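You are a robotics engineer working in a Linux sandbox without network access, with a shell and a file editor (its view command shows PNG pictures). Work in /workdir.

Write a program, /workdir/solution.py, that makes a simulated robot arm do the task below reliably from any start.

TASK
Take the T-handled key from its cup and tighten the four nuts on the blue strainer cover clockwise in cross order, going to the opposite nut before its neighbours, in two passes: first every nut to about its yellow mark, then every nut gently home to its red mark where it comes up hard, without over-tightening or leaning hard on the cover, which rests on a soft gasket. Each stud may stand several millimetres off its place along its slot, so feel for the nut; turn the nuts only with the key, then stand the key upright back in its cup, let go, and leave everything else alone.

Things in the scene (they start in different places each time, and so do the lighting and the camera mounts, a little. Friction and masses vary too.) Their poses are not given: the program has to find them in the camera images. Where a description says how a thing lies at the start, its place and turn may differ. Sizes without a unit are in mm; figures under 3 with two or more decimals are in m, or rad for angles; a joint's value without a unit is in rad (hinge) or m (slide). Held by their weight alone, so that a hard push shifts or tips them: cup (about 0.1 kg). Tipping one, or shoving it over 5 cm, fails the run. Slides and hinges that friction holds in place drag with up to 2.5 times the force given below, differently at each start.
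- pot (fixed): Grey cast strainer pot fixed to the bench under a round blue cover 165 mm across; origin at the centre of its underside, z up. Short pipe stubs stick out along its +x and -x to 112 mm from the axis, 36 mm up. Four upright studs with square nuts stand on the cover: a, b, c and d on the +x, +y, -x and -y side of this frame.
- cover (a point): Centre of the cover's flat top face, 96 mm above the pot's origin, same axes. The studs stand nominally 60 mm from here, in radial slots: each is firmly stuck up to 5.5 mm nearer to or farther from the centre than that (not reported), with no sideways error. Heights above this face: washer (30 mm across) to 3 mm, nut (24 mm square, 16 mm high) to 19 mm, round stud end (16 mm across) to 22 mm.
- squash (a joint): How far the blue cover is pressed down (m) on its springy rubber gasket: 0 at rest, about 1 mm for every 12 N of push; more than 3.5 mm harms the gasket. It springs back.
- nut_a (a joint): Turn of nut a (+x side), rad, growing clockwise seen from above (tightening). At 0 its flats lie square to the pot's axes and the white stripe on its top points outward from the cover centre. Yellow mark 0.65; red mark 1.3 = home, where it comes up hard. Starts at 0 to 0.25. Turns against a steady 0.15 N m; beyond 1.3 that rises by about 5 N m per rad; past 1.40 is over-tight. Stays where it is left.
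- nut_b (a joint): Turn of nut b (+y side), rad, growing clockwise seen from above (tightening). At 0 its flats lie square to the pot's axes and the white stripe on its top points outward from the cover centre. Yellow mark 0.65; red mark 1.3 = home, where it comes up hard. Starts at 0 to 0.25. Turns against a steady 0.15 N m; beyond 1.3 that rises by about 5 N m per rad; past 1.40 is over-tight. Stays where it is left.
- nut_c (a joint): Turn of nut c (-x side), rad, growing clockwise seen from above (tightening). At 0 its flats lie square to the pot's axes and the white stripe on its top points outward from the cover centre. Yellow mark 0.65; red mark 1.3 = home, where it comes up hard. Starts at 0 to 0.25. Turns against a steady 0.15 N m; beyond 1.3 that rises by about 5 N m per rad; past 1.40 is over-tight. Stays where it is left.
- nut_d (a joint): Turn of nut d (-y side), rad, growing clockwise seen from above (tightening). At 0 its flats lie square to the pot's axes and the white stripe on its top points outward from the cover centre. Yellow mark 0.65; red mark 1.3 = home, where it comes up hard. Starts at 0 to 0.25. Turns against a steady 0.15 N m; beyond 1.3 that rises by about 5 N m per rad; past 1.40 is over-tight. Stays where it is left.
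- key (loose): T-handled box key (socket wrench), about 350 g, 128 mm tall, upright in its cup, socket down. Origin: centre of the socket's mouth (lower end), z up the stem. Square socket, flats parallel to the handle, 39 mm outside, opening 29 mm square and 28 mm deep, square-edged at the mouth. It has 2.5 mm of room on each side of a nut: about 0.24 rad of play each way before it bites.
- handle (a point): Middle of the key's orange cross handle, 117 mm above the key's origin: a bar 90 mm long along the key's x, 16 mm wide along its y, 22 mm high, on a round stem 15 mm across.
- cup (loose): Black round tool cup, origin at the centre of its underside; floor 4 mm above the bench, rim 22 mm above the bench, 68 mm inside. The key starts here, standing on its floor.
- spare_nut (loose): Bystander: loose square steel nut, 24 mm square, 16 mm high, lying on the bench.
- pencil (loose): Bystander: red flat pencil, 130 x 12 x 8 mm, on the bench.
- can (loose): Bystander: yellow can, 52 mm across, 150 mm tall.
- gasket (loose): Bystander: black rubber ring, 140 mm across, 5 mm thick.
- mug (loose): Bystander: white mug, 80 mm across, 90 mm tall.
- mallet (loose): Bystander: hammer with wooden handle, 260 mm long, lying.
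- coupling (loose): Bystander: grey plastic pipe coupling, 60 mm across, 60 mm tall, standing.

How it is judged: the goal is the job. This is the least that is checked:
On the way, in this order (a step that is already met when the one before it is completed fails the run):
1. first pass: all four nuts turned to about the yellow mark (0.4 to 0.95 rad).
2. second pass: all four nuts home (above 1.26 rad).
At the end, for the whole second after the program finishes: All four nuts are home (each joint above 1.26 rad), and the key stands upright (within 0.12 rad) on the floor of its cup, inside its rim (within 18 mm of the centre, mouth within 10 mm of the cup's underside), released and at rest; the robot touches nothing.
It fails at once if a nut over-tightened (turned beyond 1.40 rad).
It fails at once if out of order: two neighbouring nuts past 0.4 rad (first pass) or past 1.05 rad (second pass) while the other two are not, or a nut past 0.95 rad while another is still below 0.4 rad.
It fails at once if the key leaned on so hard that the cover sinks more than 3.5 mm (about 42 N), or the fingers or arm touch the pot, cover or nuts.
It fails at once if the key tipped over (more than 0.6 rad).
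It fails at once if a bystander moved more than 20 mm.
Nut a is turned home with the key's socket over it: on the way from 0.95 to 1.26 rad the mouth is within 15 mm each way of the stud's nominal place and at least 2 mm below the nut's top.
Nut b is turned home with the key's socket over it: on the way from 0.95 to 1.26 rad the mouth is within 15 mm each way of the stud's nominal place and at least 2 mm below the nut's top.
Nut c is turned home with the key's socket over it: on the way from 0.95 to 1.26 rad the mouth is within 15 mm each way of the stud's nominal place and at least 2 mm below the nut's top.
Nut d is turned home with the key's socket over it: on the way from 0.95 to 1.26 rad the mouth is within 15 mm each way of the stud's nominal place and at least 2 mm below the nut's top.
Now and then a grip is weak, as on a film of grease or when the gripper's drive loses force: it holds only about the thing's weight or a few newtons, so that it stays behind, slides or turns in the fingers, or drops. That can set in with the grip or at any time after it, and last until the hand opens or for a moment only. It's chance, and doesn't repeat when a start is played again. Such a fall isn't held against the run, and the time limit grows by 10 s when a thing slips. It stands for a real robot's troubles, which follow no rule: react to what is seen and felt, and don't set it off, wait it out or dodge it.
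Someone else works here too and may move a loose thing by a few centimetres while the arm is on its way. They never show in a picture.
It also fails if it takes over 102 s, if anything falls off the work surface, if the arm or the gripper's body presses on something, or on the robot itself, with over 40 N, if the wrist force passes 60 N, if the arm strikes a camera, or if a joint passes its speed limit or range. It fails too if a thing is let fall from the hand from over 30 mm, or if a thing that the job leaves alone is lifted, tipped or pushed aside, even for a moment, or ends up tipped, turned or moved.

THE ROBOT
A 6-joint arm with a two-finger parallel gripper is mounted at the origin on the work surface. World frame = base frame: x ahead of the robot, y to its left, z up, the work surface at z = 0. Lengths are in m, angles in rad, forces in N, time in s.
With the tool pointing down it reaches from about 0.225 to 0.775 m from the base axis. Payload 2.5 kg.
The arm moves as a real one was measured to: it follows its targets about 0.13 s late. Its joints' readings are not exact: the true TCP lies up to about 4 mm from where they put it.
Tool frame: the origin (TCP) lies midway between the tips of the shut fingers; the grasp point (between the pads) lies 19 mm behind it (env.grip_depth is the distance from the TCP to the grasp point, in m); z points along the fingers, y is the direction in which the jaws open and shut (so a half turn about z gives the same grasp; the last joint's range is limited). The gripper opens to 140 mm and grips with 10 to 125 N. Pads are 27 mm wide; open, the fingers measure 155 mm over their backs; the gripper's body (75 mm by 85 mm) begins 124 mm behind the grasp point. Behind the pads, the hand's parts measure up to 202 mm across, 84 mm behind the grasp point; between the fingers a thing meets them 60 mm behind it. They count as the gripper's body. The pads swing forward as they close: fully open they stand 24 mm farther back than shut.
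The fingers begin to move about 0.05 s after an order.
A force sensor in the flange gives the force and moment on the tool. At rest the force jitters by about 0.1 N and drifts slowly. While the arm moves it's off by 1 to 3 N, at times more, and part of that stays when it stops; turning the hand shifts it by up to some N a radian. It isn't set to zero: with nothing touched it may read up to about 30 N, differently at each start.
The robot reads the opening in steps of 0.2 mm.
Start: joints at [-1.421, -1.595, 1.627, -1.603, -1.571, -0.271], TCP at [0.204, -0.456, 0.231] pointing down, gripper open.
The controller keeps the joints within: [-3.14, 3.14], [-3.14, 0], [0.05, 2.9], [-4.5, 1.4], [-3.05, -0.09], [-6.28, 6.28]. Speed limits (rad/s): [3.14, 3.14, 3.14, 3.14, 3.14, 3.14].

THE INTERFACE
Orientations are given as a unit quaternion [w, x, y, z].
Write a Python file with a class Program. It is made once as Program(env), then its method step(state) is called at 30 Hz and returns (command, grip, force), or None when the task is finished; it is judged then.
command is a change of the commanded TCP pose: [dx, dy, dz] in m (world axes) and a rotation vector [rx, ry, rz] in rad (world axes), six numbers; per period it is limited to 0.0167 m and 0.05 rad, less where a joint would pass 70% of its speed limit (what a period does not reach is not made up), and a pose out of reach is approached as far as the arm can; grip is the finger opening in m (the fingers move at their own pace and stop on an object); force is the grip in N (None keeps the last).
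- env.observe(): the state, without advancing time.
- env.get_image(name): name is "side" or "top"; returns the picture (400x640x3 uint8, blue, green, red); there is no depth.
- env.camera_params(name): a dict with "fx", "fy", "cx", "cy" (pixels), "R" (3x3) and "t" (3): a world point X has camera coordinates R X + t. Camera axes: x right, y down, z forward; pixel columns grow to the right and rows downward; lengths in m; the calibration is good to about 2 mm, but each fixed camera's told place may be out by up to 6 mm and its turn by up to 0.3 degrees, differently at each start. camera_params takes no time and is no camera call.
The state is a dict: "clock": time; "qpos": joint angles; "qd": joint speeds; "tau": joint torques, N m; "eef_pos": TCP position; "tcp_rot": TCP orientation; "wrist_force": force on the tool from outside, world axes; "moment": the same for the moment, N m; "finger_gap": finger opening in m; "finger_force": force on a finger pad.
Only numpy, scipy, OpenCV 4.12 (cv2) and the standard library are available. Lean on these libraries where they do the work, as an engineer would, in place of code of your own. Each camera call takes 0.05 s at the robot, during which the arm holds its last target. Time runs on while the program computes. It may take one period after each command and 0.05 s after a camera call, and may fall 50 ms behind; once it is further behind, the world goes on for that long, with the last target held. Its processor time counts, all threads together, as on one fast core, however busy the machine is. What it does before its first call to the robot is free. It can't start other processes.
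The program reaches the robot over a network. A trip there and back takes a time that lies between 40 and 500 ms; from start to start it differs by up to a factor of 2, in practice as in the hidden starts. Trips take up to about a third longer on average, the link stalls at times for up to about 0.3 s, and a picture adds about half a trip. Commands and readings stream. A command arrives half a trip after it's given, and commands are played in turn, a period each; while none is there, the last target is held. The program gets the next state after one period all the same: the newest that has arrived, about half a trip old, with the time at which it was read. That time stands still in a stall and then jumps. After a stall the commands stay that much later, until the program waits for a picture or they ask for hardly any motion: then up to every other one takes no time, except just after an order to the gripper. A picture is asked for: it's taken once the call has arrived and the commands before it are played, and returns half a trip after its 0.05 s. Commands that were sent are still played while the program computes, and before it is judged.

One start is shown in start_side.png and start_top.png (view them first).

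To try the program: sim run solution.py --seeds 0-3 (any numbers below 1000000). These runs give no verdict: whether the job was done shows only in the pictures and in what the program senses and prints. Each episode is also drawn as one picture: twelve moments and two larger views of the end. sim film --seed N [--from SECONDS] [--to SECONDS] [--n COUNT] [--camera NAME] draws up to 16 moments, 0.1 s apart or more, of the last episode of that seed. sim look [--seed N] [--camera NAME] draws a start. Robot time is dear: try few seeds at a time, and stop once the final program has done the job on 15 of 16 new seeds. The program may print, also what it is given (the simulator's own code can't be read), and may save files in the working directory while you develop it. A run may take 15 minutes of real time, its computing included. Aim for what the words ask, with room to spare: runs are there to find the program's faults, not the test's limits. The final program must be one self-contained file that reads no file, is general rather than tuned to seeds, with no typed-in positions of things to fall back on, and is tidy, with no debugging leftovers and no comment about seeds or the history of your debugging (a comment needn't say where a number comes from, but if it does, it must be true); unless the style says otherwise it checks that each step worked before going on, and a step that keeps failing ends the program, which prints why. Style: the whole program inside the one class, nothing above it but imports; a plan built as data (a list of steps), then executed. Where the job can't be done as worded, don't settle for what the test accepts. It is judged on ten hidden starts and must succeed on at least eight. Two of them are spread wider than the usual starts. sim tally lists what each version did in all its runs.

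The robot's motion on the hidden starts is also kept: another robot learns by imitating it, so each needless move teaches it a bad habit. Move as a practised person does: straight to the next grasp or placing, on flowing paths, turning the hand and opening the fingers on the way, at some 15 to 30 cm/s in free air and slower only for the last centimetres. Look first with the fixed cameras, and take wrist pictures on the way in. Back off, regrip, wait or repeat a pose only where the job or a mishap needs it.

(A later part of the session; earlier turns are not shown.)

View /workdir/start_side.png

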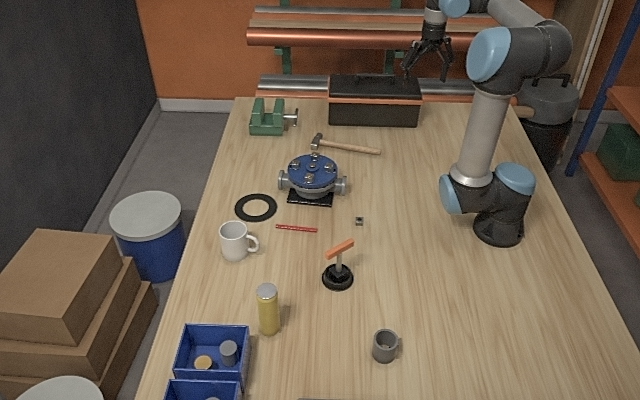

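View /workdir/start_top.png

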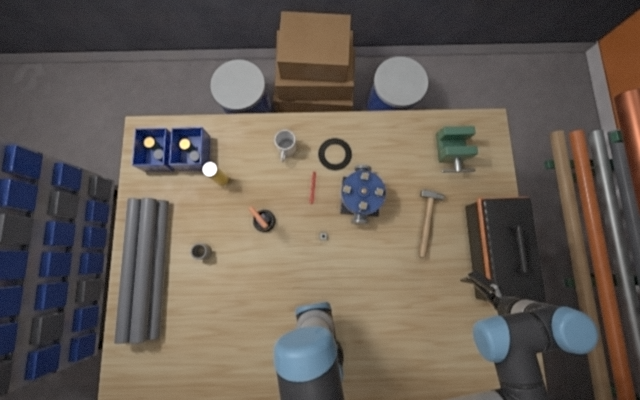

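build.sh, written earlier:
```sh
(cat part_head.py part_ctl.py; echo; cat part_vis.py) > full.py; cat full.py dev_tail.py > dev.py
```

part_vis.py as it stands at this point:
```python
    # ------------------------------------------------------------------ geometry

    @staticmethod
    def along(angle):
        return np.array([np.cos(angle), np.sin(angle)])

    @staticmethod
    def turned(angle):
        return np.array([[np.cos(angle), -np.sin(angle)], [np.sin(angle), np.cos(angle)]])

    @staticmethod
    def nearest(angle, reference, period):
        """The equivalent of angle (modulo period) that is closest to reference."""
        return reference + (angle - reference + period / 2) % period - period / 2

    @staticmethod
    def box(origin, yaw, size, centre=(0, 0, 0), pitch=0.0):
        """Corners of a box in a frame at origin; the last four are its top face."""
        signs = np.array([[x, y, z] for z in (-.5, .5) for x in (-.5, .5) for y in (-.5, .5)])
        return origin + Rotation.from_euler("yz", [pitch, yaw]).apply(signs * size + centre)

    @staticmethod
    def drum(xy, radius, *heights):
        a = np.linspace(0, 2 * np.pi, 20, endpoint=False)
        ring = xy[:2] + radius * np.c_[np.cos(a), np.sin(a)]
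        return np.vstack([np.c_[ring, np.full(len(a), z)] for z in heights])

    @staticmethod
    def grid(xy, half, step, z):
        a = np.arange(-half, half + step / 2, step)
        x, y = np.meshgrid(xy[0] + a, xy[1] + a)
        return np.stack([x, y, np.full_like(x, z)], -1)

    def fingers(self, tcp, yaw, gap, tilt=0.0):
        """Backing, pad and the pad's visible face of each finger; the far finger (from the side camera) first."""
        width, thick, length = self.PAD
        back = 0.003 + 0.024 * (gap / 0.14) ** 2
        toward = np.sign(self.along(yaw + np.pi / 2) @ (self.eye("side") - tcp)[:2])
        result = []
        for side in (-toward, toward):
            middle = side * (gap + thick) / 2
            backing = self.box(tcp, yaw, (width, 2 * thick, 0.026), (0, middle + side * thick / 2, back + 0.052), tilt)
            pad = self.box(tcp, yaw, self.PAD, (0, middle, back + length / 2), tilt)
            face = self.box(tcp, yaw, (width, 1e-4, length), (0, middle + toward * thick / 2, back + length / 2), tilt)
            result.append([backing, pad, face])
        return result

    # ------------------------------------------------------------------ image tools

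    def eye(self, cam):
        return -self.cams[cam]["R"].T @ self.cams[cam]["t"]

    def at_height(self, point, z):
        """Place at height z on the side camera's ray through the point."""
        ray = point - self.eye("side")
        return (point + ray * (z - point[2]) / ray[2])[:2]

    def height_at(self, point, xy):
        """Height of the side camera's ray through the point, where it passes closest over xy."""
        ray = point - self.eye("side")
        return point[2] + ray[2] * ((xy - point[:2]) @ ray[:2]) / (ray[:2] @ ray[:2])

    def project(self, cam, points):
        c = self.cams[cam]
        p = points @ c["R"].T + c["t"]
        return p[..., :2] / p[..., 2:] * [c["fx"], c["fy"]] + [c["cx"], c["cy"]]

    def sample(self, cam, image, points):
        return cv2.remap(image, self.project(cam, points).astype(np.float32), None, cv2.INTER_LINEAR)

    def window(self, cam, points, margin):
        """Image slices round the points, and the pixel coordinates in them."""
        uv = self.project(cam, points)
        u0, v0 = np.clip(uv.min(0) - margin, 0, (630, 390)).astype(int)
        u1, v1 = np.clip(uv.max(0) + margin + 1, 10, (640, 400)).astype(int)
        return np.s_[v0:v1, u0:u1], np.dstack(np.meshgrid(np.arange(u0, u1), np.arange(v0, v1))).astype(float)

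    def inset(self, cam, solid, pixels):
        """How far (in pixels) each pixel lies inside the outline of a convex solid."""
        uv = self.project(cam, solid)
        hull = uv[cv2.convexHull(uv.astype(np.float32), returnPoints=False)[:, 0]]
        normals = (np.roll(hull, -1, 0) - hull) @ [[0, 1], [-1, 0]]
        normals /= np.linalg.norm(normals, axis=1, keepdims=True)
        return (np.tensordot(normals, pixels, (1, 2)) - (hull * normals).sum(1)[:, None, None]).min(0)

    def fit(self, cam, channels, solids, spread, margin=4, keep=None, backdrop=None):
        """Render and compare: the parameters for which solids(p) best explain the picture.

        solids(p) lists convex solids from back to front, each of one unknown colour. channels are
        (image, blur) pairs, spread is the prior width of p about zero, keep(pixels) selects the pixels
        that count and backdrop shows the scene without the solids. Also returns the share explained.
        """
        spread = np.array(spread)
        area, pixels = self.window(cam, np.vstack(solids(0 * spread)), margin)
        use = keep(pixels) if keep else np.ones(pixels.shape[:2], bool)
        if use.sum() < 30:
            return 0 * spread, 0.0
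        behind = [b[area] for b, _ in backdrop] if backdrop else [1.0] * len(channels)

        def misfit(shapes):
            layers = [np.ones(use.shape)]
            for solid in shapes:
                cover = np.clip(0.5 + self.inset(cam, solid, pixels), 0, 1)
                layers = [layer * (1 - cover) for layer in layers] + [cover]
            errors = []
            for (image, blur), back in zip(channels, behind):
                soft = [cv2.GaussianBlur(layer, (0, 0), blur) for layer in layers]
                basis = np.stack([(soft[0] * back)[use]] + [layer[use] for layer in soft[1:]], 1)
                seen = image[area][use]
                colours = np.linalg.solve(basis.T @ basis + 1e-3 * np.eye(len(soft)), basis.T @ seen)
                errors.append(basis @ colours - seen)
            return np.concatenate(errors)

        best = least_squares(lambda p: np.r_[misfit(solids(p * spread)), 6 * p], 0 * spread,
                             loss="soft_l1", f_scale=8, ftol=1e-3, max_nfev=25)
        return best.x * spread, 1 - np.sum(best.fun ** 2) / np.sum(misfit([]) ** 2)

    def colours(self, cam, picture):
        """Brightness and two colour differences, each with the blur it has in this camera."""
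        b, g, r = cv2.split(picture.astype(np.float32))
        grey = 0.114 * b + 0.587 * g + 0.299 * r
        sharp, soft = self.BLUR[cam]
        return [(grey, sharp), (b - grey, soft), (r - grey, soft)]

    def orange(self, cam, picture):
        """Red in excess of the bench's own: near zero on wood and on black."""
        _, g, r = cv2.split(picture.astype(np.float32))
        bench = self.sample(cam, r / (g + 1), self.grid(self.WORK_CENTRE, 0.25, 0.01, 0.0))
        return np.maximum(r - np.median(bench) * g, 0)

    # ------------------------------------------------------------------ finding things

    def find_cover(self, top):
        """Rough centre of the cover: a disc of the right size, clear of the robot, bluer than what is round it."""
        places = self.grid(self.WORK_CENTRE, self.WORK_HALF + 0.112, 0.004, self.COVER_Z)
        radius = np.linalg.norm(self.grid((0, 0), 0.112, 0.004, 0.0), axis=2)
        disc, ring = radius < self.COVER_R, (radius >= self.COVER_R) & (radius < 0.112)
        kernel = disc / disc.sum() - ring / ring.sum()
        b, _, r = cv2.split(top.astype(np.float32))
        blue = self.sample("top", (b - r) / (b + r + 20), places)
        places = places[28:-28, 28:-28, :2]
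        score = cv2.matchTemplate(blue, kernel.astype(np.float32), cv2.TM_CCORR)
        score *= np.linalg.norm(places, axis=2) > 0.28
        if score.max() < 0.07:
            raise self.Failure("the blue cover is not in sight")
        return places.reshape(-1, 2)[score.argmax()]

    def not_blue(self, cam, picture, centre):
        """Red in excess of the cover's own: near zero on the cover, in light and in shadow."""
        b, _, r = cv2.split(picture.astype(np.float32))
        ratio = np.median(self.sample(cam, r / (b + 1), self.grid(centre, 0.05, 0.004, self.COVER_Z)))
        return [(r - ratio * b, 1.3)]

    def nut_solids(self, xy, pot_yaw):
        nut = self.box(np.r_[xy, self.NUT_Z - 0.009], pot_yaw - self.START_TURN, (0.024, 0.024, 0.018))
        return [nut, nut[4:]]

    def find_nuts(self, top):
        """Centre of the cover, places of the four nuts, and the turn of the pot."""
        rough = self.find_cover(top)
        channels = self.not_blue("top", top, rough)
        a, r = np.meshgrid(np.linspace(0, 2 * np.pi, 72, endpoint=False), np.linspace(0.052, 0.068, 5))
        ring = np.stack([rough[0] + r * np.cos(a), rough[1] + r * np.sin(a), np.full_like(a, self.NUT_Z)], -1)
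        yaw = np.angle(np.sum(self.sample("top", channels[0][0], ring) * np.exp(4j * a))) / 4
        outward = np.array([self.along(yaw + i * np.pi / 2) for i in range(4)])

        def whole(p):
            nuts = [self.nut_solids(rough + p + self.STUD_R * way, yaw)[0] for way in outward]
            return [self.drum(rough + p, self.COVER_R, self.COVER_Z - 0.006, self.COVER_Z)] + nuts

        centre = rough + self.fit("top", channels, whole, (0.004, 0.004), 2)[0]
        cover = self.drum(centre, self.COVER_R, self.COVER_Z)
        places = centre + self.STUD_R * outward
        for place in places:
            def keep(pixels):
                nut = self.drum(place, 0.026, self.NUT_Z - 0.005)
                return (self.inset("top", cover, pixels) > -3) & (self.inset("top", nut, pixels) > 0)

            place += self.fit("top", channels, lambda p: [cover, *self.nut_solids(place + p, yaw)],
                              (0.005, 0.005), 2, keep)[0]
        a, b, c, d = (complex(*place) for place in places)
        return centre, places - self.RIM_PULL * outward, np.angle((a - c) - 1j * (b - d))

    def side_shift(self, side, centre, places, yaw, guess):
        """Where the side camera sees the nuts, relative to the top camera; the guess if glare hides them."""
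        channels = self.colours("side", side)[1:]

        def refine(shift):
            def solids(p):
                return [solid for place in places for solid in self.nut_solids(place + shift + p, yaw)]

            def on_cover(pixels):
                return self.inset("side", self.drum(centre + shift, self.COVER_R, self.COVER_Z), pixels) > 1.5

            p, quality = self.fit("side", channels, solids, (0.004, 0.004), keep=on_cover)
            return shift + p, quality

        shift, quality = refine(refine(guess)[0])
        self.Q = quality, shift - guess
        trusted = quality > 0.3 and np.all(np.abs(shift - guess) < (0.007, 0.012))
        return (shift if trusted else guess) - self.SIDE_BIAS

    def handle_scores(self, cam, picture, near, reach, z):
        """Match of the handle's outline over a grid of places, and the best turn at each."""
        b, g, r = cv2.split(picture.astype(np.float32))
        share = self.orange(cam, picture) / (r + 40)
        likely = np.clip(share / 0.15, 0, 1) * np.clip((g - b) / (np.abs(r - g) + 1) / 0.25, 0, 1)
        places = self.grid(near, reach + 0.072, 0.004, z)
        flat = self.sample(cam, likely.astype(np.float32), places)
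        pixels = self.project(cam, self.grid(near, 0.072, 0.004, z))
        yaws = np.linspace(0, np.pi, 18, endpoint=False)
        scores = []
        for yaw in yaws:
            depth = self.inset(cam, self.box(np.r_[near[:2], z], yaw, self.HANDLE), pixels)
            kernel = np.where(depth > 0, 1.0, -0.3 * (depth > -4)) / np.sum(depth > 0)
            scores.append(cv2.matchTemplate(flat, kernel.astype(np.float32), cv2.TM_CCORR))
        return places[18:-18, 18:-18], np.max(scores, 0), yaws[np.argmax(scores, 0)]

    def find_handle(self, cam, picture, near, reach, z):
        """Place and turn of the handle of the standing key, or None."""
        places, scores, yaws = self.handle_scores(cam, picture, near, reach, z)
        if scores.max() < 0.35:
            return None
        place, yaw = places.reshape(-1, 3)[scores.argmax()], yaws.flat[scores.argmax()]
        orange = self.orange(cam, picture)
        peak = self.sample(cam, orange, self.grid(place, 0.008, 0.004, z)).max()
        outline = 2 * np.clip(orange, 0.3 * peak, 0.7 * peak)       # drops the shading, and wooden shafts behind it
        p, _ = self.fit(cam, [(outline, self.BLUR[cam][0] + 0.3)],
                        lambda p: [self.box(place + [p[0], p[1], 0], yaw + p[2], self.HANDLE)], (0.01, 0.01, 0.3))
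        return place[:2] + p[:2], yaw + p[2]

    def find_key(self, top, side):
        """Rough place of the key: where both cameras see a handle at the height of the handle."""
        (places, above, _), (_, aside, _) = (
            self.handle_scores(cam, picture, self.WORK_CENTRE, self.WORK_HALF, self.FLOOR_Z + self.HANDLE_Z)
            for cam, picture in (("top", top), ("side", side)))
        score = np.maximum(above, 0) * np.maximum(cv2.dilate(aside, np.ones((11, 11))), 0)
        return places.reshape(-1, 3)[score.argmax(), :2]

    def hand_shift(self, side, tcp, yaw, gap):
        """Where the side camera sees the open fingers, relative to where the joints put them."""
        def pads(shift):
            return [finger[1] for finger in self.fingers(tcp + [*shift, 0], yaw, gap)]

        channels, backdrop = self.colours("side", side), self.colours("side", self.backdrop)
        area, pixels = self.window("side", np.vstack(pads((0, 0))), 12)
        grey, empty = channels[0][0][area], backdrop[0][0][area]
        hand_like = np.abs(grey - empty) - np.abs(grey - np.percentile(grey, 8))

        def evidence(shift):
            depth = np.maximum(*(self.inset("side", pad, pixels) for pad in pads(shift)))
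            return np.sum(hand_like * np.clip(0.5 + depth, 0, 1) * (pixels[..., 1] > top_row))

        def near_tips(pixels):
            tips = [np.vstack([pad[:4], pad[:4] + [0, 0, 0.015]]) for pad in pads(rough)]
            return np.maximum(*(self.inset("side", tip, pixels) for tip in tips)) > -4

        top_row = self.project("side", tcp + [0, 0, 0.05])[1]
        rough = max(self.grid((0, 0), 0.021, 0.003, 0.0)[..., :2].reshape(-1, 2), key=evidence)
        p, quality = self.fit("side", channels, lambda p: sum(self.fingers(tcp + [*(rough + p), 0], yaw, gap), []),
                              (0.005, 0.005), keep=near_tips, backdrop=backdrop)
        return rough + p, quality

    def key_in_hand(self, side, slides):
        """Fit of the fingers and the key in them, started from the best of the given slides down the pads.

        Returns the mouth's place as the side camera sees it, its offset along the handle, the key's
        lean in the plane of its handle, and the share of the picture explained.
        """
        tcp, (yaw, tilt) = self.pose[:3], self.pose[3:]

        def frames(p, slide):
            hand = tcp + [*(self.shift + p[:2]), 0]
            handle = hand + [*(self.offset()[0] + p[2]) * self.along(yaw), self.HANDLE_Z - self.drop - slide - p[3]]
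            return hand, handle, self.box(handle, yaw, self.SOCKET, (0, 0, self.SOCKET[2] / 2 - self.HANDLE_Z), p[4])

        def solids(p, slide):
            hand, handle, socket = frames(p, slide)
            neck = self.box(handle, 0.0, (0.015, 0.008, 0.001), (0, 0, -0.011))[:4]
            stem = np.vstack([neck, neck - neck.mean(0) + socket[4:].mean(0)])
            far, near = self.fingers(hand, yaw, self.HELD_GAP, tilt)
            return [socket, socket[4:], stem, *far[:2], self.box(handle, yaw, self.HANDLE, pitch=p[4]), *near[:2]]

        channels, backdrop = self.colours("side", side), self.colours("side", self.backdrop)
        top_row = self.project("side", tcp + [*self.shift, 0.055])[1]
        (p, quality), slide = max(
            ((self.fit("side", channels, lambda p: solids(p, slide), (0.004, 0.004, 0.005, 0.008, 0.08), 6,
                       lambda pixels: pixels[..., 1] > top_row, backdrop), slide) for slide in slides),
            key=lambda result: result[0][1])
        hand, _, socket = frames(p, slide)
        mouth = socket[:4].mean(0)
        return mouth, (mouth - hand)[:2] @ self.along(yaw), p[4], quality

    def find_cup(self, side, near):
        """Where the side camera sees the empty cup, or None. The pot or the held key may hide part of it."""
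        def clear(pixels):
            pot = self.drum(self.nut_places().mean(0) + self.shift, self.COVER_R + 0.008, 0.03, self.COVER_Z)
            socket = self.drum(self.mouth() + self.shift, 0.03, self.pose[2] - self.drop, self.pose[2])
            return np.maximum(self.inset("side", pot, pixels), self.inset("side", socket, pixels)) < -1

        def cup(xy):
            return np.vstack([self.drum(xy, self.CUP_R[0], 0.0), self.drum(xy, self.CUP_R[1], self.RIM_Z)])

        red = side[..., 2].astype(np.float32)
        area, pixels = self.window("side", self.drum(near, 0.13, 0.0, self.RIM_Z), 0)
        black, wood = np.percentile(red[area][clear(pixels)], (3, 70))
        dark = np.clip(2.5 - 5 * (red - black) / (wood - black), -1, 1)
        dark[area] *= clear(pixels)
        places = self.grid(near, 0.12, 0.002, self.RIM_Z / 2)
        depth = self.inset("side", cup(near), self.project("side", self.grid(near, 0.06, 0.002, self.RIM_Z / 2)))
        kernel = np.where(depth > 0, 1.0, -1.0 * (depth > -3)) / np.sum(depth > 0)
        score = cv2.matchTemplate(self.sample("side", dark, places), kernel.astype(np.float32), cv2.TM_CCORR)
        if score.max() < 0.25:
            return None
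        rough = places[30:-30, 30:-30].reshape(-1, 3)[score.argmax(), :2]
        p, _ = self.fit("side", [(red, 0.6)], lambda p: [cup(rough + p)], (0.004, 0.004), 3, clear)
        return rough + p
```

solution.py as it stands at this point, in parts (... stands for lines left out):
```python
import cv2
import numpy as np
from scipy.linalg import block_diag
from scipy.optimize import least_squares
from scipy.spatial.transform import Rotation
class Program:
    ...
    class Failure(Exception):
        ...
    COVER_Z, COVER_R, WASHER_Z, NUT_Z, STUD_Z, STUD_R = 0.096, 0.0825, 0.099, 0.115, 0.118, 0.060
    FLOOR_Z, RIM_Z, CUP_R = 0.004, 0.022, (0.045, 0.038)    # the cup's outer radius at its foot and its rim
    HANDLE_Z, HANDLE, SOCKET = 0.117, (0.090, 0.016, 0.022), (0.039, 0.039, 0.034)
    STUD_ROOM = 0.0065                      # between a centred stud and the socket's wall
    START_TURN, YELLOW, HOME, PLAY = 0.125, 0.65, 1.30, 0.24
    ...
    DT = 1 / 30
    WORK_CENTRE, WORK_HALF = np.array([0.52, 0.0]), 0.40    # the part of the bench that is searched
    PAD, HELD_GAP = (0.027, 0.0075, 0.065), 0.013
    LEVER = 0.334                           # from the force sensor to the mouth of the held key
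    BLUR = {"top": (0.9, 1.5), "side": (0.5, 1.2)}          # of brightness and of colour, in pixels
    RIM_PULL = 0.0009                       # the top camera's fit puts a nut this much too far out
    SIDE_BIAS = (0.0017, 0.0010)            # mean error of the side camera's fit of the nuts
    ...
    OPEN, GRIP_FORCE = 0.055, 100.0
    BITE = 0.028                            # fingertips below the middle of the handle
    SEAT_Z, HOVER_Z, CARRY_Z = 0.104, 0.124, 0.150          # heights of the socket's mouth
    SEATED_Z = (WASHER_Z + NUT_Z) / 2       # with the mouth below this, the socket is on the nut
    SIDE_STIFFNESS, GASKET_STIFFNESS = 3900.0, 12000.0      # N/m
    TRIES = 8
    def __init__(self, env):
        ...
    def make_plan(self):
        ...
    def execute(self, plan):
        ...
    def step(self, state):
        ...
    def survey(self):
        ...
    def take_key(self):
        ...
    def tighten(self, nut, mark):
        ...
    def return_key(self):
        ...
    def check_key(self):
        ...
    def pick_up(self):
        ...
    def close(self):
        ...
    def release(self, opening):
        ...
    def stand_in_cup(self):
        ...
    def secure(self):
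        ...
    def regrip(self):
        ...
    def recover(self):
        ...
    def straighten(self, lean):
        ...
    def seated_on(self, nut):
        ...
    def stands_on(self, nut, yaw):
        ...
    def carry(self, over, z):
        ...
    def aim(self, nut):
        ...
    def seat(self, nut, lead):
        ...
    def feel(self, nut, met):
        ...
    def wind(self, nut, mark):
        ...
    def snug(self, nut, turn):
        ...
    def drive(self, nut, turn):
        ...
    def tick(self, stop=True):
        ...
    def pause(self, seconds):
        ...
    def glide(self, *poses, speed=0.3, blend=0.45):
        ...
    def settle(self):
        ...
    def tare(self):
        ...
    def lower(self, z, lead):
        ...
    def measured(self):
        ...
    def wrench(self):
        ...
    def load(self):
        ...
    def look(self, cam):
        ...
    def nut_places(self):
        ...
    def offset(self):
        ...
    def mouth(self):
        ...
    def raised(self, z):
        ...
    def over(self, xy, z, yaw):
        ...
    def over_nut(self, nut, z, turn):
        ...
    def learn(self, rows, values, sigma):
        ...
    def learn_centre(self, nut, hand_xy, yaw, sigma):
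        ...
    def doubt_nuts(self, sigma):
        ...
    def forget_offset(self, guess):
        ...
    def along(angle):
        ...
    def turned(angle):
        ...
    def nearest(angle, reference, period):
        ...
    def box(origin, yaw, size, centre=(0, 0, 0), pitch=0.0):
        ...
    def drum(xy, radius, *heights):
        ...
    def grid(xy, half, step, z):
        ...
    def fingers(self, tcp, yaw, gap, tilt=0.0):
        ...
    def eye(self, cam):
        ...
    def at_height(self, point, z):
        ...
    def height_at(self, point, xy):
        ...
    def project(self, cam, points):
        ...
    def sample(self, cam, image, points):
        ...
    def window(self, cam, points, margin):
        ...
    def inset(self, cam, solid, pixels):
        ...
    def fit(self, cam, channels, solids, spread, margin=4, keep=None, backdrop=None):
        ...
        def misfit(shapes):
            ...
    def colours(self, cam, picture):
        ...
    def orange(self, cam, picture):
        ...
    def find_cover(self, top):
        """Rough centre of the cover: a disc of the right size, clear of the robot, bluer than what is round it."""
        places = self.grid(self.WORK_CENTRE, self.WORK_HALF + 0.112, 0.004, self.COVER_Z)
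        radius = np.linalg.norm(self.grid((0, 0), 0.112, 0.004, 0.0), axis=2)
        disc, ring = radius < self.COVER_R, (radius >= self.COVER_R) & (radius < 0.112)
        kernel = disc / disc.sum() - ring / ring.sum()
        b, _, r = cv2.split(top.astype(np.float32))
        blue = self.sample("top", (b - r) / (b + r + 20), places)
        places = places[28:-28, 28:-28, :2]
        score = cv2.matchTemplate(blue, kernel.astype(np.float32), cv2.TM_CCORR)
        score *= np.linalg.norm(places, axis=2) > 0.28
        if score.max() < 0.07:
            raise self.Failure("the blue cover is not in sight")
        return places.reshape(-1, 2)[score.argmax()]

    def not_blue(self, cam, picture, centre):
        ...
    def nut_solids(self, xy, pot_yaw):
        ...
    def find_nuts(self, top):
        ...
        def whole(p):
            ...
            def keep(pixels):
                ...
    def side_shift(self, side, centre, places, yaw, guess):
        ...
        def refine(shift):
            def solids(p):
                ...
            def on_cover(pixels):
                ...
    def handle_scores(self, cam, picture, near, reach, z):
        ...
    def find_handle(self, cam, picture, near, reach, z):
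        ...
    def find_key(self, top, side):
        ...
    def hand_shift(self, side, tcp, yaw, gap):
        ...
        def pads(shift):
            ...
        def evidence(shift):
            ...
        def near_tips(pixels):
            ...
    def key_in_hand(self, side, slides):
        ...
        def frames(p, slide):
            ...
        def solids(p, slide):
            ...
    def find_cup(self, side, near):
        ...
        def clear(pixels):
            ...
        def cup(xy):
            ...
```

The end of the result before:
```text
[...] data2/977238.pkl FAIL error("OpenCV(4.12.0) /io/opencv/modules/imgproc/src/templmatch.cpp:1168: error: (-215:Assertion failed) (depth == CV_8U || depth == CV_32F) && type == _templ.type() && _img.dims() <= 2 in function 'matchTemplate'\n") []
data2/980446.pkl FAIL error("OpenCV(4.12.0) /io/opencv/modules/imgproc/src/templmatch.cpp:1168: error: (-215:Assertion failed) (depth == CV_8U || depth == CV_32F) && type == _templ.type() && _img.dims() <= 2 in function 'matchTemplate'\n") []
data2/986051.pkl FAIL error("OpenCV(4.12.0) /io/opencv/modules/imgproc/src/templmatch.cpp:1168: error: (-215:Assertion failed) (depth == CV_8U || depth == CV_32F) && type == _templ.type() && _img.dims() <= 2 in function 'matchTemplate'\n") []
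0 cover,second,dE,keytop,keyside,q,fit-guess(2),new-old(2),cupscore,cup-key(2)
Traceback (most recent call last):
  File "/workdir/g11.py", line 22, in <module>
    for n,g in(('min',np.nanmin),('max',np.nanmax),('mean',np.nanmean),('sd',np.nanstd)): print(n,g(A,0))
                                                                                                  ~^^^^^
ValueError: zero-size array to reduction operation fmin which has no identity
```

```bash
cd /workdir; sed -i 's|dark = np.clip(2.5 - 5 \* (red - black) / (wood - black), -1, 1)|&.astype(np.float32)|' part_vis.py; sh build.sh; OMP_NUM_THREADS=1 python3 g11.py | cut -c1-170 | head -50; cat new.txt
```

```text
98 cover,second,dE,keytop,keyside,q,fit-guess(2),new-old(2),cupscore,cup-key(2)
min [ 0.18  0.04  0.    0.56  0.46  0.42 -3.17 -7.37 -0.4  -1.64  0.56 -4.46 -6.04]
max [ 0.32  0.12  0.72  0.78  0.87  0.83  5.27 10.07  0.44  2.92  1.31  6.37 10.67]
mean [ 0.26  0.08  0.05  0.69  0.78  0.71  0.41  1.93 -0.04 -0.03  1.17 -0.01  1.88]
sd [0.03 0.02 0.1  0.05 0.06 0.07 1.51 3.42 0.11 0.47 0.16 2.11 2.79]
19071. [ 0.21  0.1   0.17  0.72  0.46  0.65  1.44 -7.34 -0.13 -0.13  0.67  1.44  1.14]
202980 [ 0.28  0.1   0.    0.75  0.78  0.65  1.44  0.72 -0.07  2.92  1.06 -2.14  2.23]
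429688 [ 0.28  0.1   0.    0.64  0.76  0.73 -0.32 -0.34  0.   -1.61  1.25 -2.28  3.98]
460901 [ 0.23  0.06  0.    0.69  0.69  0.6   0.72  2.03 -0.08 -0.18  1.19 -1.51 10.4 ]
538865 [ 0.24  0.11  0.    0.66  0.68  0.68 -1.43  1.18   nan   nan  1.27 -0.27  2.31]
621661 [ 0.22  0.09  0.    0.69  0.66  0.42  0.43 -0.51   nan   nan  0.99 -0.87  1.68]
638370 [ 0.3   0.07  0.16  0.68  0.69  0.67  1.34  7.09 -0.04 -0.09  1.29  1.   10.67]
882623 [ 0.2   0.07  0.04  0.63  0.68  0.49  0.71 -1.21   nan   nan  1.01  0.2   4.19]
916202 [ 0.27  0.1   0.    0.73  0.79  0.74  2.57  1.96 -0.18 -1.64  1.26 -2.08  3.31]
538865.pkl
882623.pkl
```

```bash
cd /workdir; sed -i '/self\.Q = /d; s/if score.max() < 0.07:/if score.max() < 0.13:/' part_vis.py; sh build.sh; grep -nE "note\(|DBG|self\.Q|seed|open\(|pickle" solution.py; awk 'length>120{print FILENAME":"NR}' solution.py; sim run solution.py --seeds 214-215 | grep -vE "printed:|drawn"; sim run solution.py --seeds 400-407 | grep -vE "printed:|drawn"
```

```text
seed 214: ran (58.83 s, 0.54 s of it while the program computed)
  peaks (forces smoothed over 0.04 s; joint_speed as a share of its limit): {'wrist_N': 9.74, 'joint_speed': 0.49}
    done: four nuts home, key back in its cup
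seed 215: ran (61.39 s, 0.38 s of it while the program computed)
  peaks (forces smoothed over 0.04 s; joint_speed as a share of its limit): {'wrist_N': 10.93, 'joint_speed': 0.49}
    done: four nuts home, key back in its cup
2 run
seed 400: ran (62.18 s, 0.34 s of it while the program computed)
  peaks (forces smoothed over 0.04 s; joint_speed as a share of its limit): {'wrist_N': 8.07, 'joint_speed': 0.48}
    done: four nuts home, key back in its cup
seed 401: ran (61.17 s, 0.55 s of it while the program computed)
  peaks (forces smoothed over 0.04 s; joint_speed as a share of its limit): {'wrist_N': 7.28, 'joint_speed': 0.49}
    tighten[0, 0.65]: the key slipped in the fingers
    done: four nuts home, key back in its cup
seed 402: ran (70.85 s, 0.57 s of it while the program computed)
  peaks (forces smoothed over 0.04 s; joint_speed as a share of its limit): {'wrist_N': 7.8, 'joint_speed': 0.48}
    tighten[0, 0.65]: the key slipped in the fingers
    done: four nuts home, key back in its cup
seed 403: ran (66.52 s, 0.42 s of it while the program computed)
  peaks (forces smoothed over 0.04 s; joint_speed as a share of its limit): {'wrist_N': 10.15, 'joint_speed': 0.49}
    done: four nuts home, key back in its cup
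seed 404: ran (58.87 s, 0.42 s of it while the program computed)
  peaks (forces smoothed over 0.04 s; joint_speed as a share of its limit): {'wrist_N': 6.21, 'joint_speed': 0.48}
    done: four nuts home, key back in its cup
seed 405: ran (60.24 s, 0.31 s of it while the program computed)
  peaks (forces smoothed over 0.04 s; joint_speed as a share of its limit): {'wrist_N': 6.27, 'joint_speed': 0.5}
    done: four nuts home, key back in its cup
seed 406: ran (59.7 s, 0.46 s of it while the program computed)
  peaks (forces smoothed over 0.04 s; joint_speed as a share of its limit): {'wrist_N': 7.1, 'joint_speed': 0.49}
    tighten[0, 0.65]: the key slipped in the fingers
    done: four nuts home, key back in its cup
seed 407: ran (57.73 s, 0.38 s of it while the program computed)
  peaks (forces smoothed over 0.04 s; joint_speed as a share of its limit): {'wrist_N': 7.41, 'joint_speed': 0.51}
    done: four nuts home, key back in its cup
8 run
```

```bash
cd /workdir; sim run solution.py --seeds 408-415 | grep -vE "printed:|drawn"; sim tally | tail -1; python3 - <<'E'
import cv2,glob,numpy as np
o=[]
for s in range(400,416):
    f=sorted(glob.glob(f'pics/film_*_{s}.png'))[-1];im=cv2.imread(f)[675:,600:][90:400,170:450];im=cv2.resize(im,None,fx=1.6,fy=1.6,interpolation=2)
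    cv2.putText(im,str(s),(5,25),0,.8,(255,255,255),2);o.append(im)
cv2.imwrite('z.png',np.vstack([np.hstack(o[i:i+4]) for i in range(0,16,4)]))
E
```

View /workdir/z.png

```text
seed 408: ran (57.51 s, 0.39 s of it while the program computed)
  peaks (forces smoothed over 0.04 s; joint_speed as a share of its limit): {'wrist_N': 7.28, 'joint_speed': 0.47}
    done: four nuts home, key back in its cup
seed 409: ran (62.01 s, 0.6 s of it while the program computed)
  peaks (forces smoothed over 0.04 s; joint_speed as a share of its limit): {'wrist_N': 6.95, 'joint_speed': 0.5}
    tighten[0, 0.65]: the key slipped in the fingers
    done: four nuts home, key back in its cup
seed 410: ran (56.98 s, 0.38 s of it while the program computed)
  peaks (forces smoothed over 0.04 s; joint_speed as a share of its limit): {'wrist_N': 7.03, 'joint_speed': 0.51}
    done: four nuts home, key back in its cup
seed 411: ran (62.62 s, 0.38 s of it while the program computed)
  peaks (forces smoothed over 0.04 s; joint_speed as a share of its limit): {'wrist_N': 7.36, 'joint_speed': 0.45}
    done: four nuts home, key back in its cup
seed 412: ran (67.1 s, 0.93 s of it while the program computed)
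  peaks (forces smoothed over 0.04 s; joint_speed as a share of its limit): {'wrist_N': 6.84, 'joint_speed': 0.5}
    tighten[0, 0.65]: the key slipped in the fingers
    tighten[0, 0.65]: the key slipped in the fingers
    done: four nuts home, key back in its cup
seed 413: ran (60.74 s, 0.56 s of it while the program computed)
  peaks (forces smoothed over 0.04 s; joint_speed as a share of its limit): {'wrist_N': 6.38, 'joint_speed': 0.48}
    done: four nuts home, key back in its cup
seed 414: ran (60.08 s, 0.48 s of it while the program computed)
  peaks (forces smoothed over 0.04 s; joint_speed as a share of its limit): {'wrist_N': 7.07, 'joint_speed': 0.47}
    done: four nuts home, key back in its cup
seed 415: ran (60.02 s, 0.57 s of it while the program computed)
  peaks (forces smoothed over 0.04 s; joint_speed as a share of its limit): {'wrist_N': 5.45, 'joint_speed': 0.51}
    done: four nuts home, key back in its cup
8 run
version 26, solution.py as it stands: 18 runs, on seeds 214-215,400-415; peak wrist force 11 N, highest fall 0 mm, largest shift of a thing to be left alone 0 mm
```

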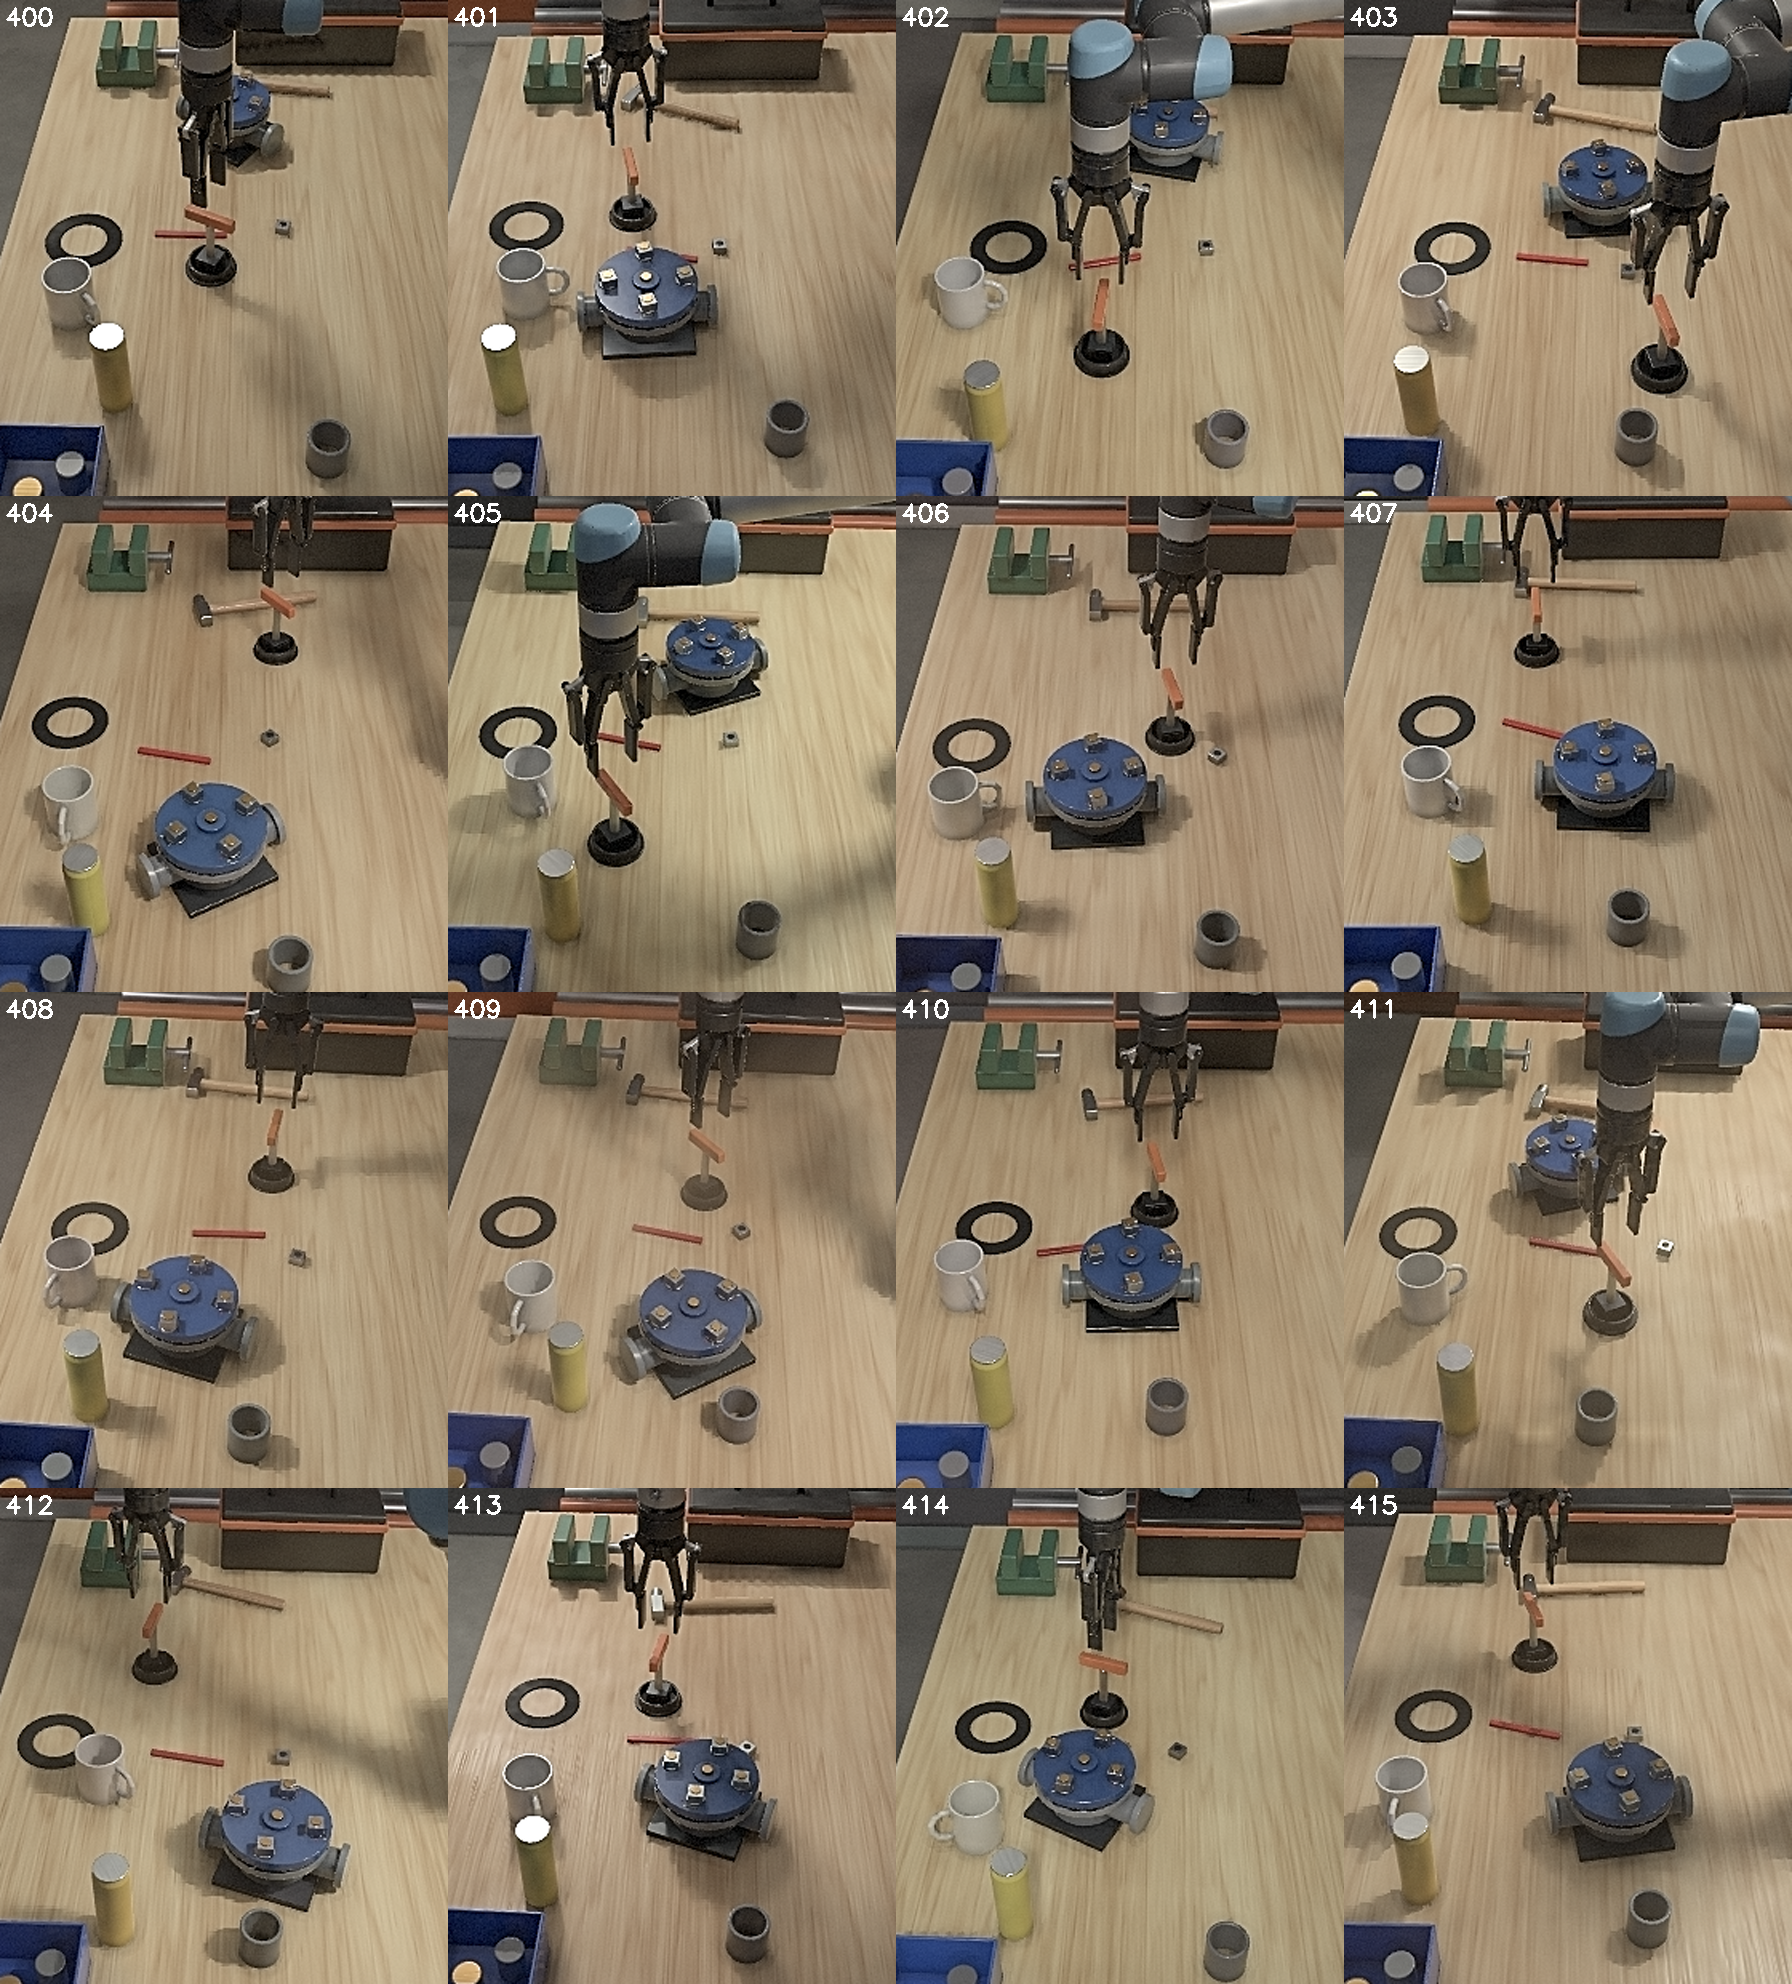

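```bash
cd /workdir && python3 -m py_compile solution.py && wc -l solution.py && sim tally | tail -15
```

```text
863 solution.py
versions 1-14: 36 runs
version 15, f_f.py: 1 runs, on seeds 17; peak wrist force 15 N, highest fall 0 mm, largest shift of a thing to be left alone 0 mm
version 16, f_e.py: 1 runs, on seeds 16; peak wrist force 13 N, highest fall 0 mm, largest shift of a thing to be left alone 0 mm
version 17, f_b.py: 1 runs, on seeds 13; peak wrist force 13 N, highest fall 0 mm, largest shift of a thing to be left alone 0 mm
version 18, f_g.py: 1 runs, on seeds 18; peak wrist force 13 N, highest fall 0 mm, largest shift of a thing to be left alone 0 mm
version 19, cap2.py: 98 runs, on seeds 100-135,214-215,300-359; peak wrist force 0 N, highest fall 0 mm, largest shift of a thing to be left alone 0 mm
version 20, f_m.py: 2 runs, on seeds 19-20; peak wrist force 26 N, highest fall 0 mm, largest shift of a thing to be left alone 0 mm
version 21, f_h.py: 1 runs, on seeds 21; peak wrist force 6 N, highest fall 1 mm, largest shift of a thing to be left alone 0 mm
version 22, f_e.py: 1 runs, on seeds 22; peak wrist force 12 N, highest fall 0 mm, largest shift of a thing to be left alone 0 mm
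version 23, f_b.py: 1 runs, on seeds 23; peak wrist force 7 N, highest fall 0 mm, largest shift of a thing to be left alone 0 mm
version 24, f_m.py: 1 runs, on seeds 20; peak wrist force 10 N, highest fall 0 mm, largest shift of a thing to be left alone 0 mm
version 25, solution.py: 16 runs, on seeds 200-215; peak wrist force 12 N, highest fall 0 mm, largest shift of a thing to be left alone 0 mm
version 26, solution.py as it stands: 18 runs, on seeds 214-215,400-415; peak wrist force 11 N, highest fall 0 mm, largest shift of a thing to be left alone 0 mm
```

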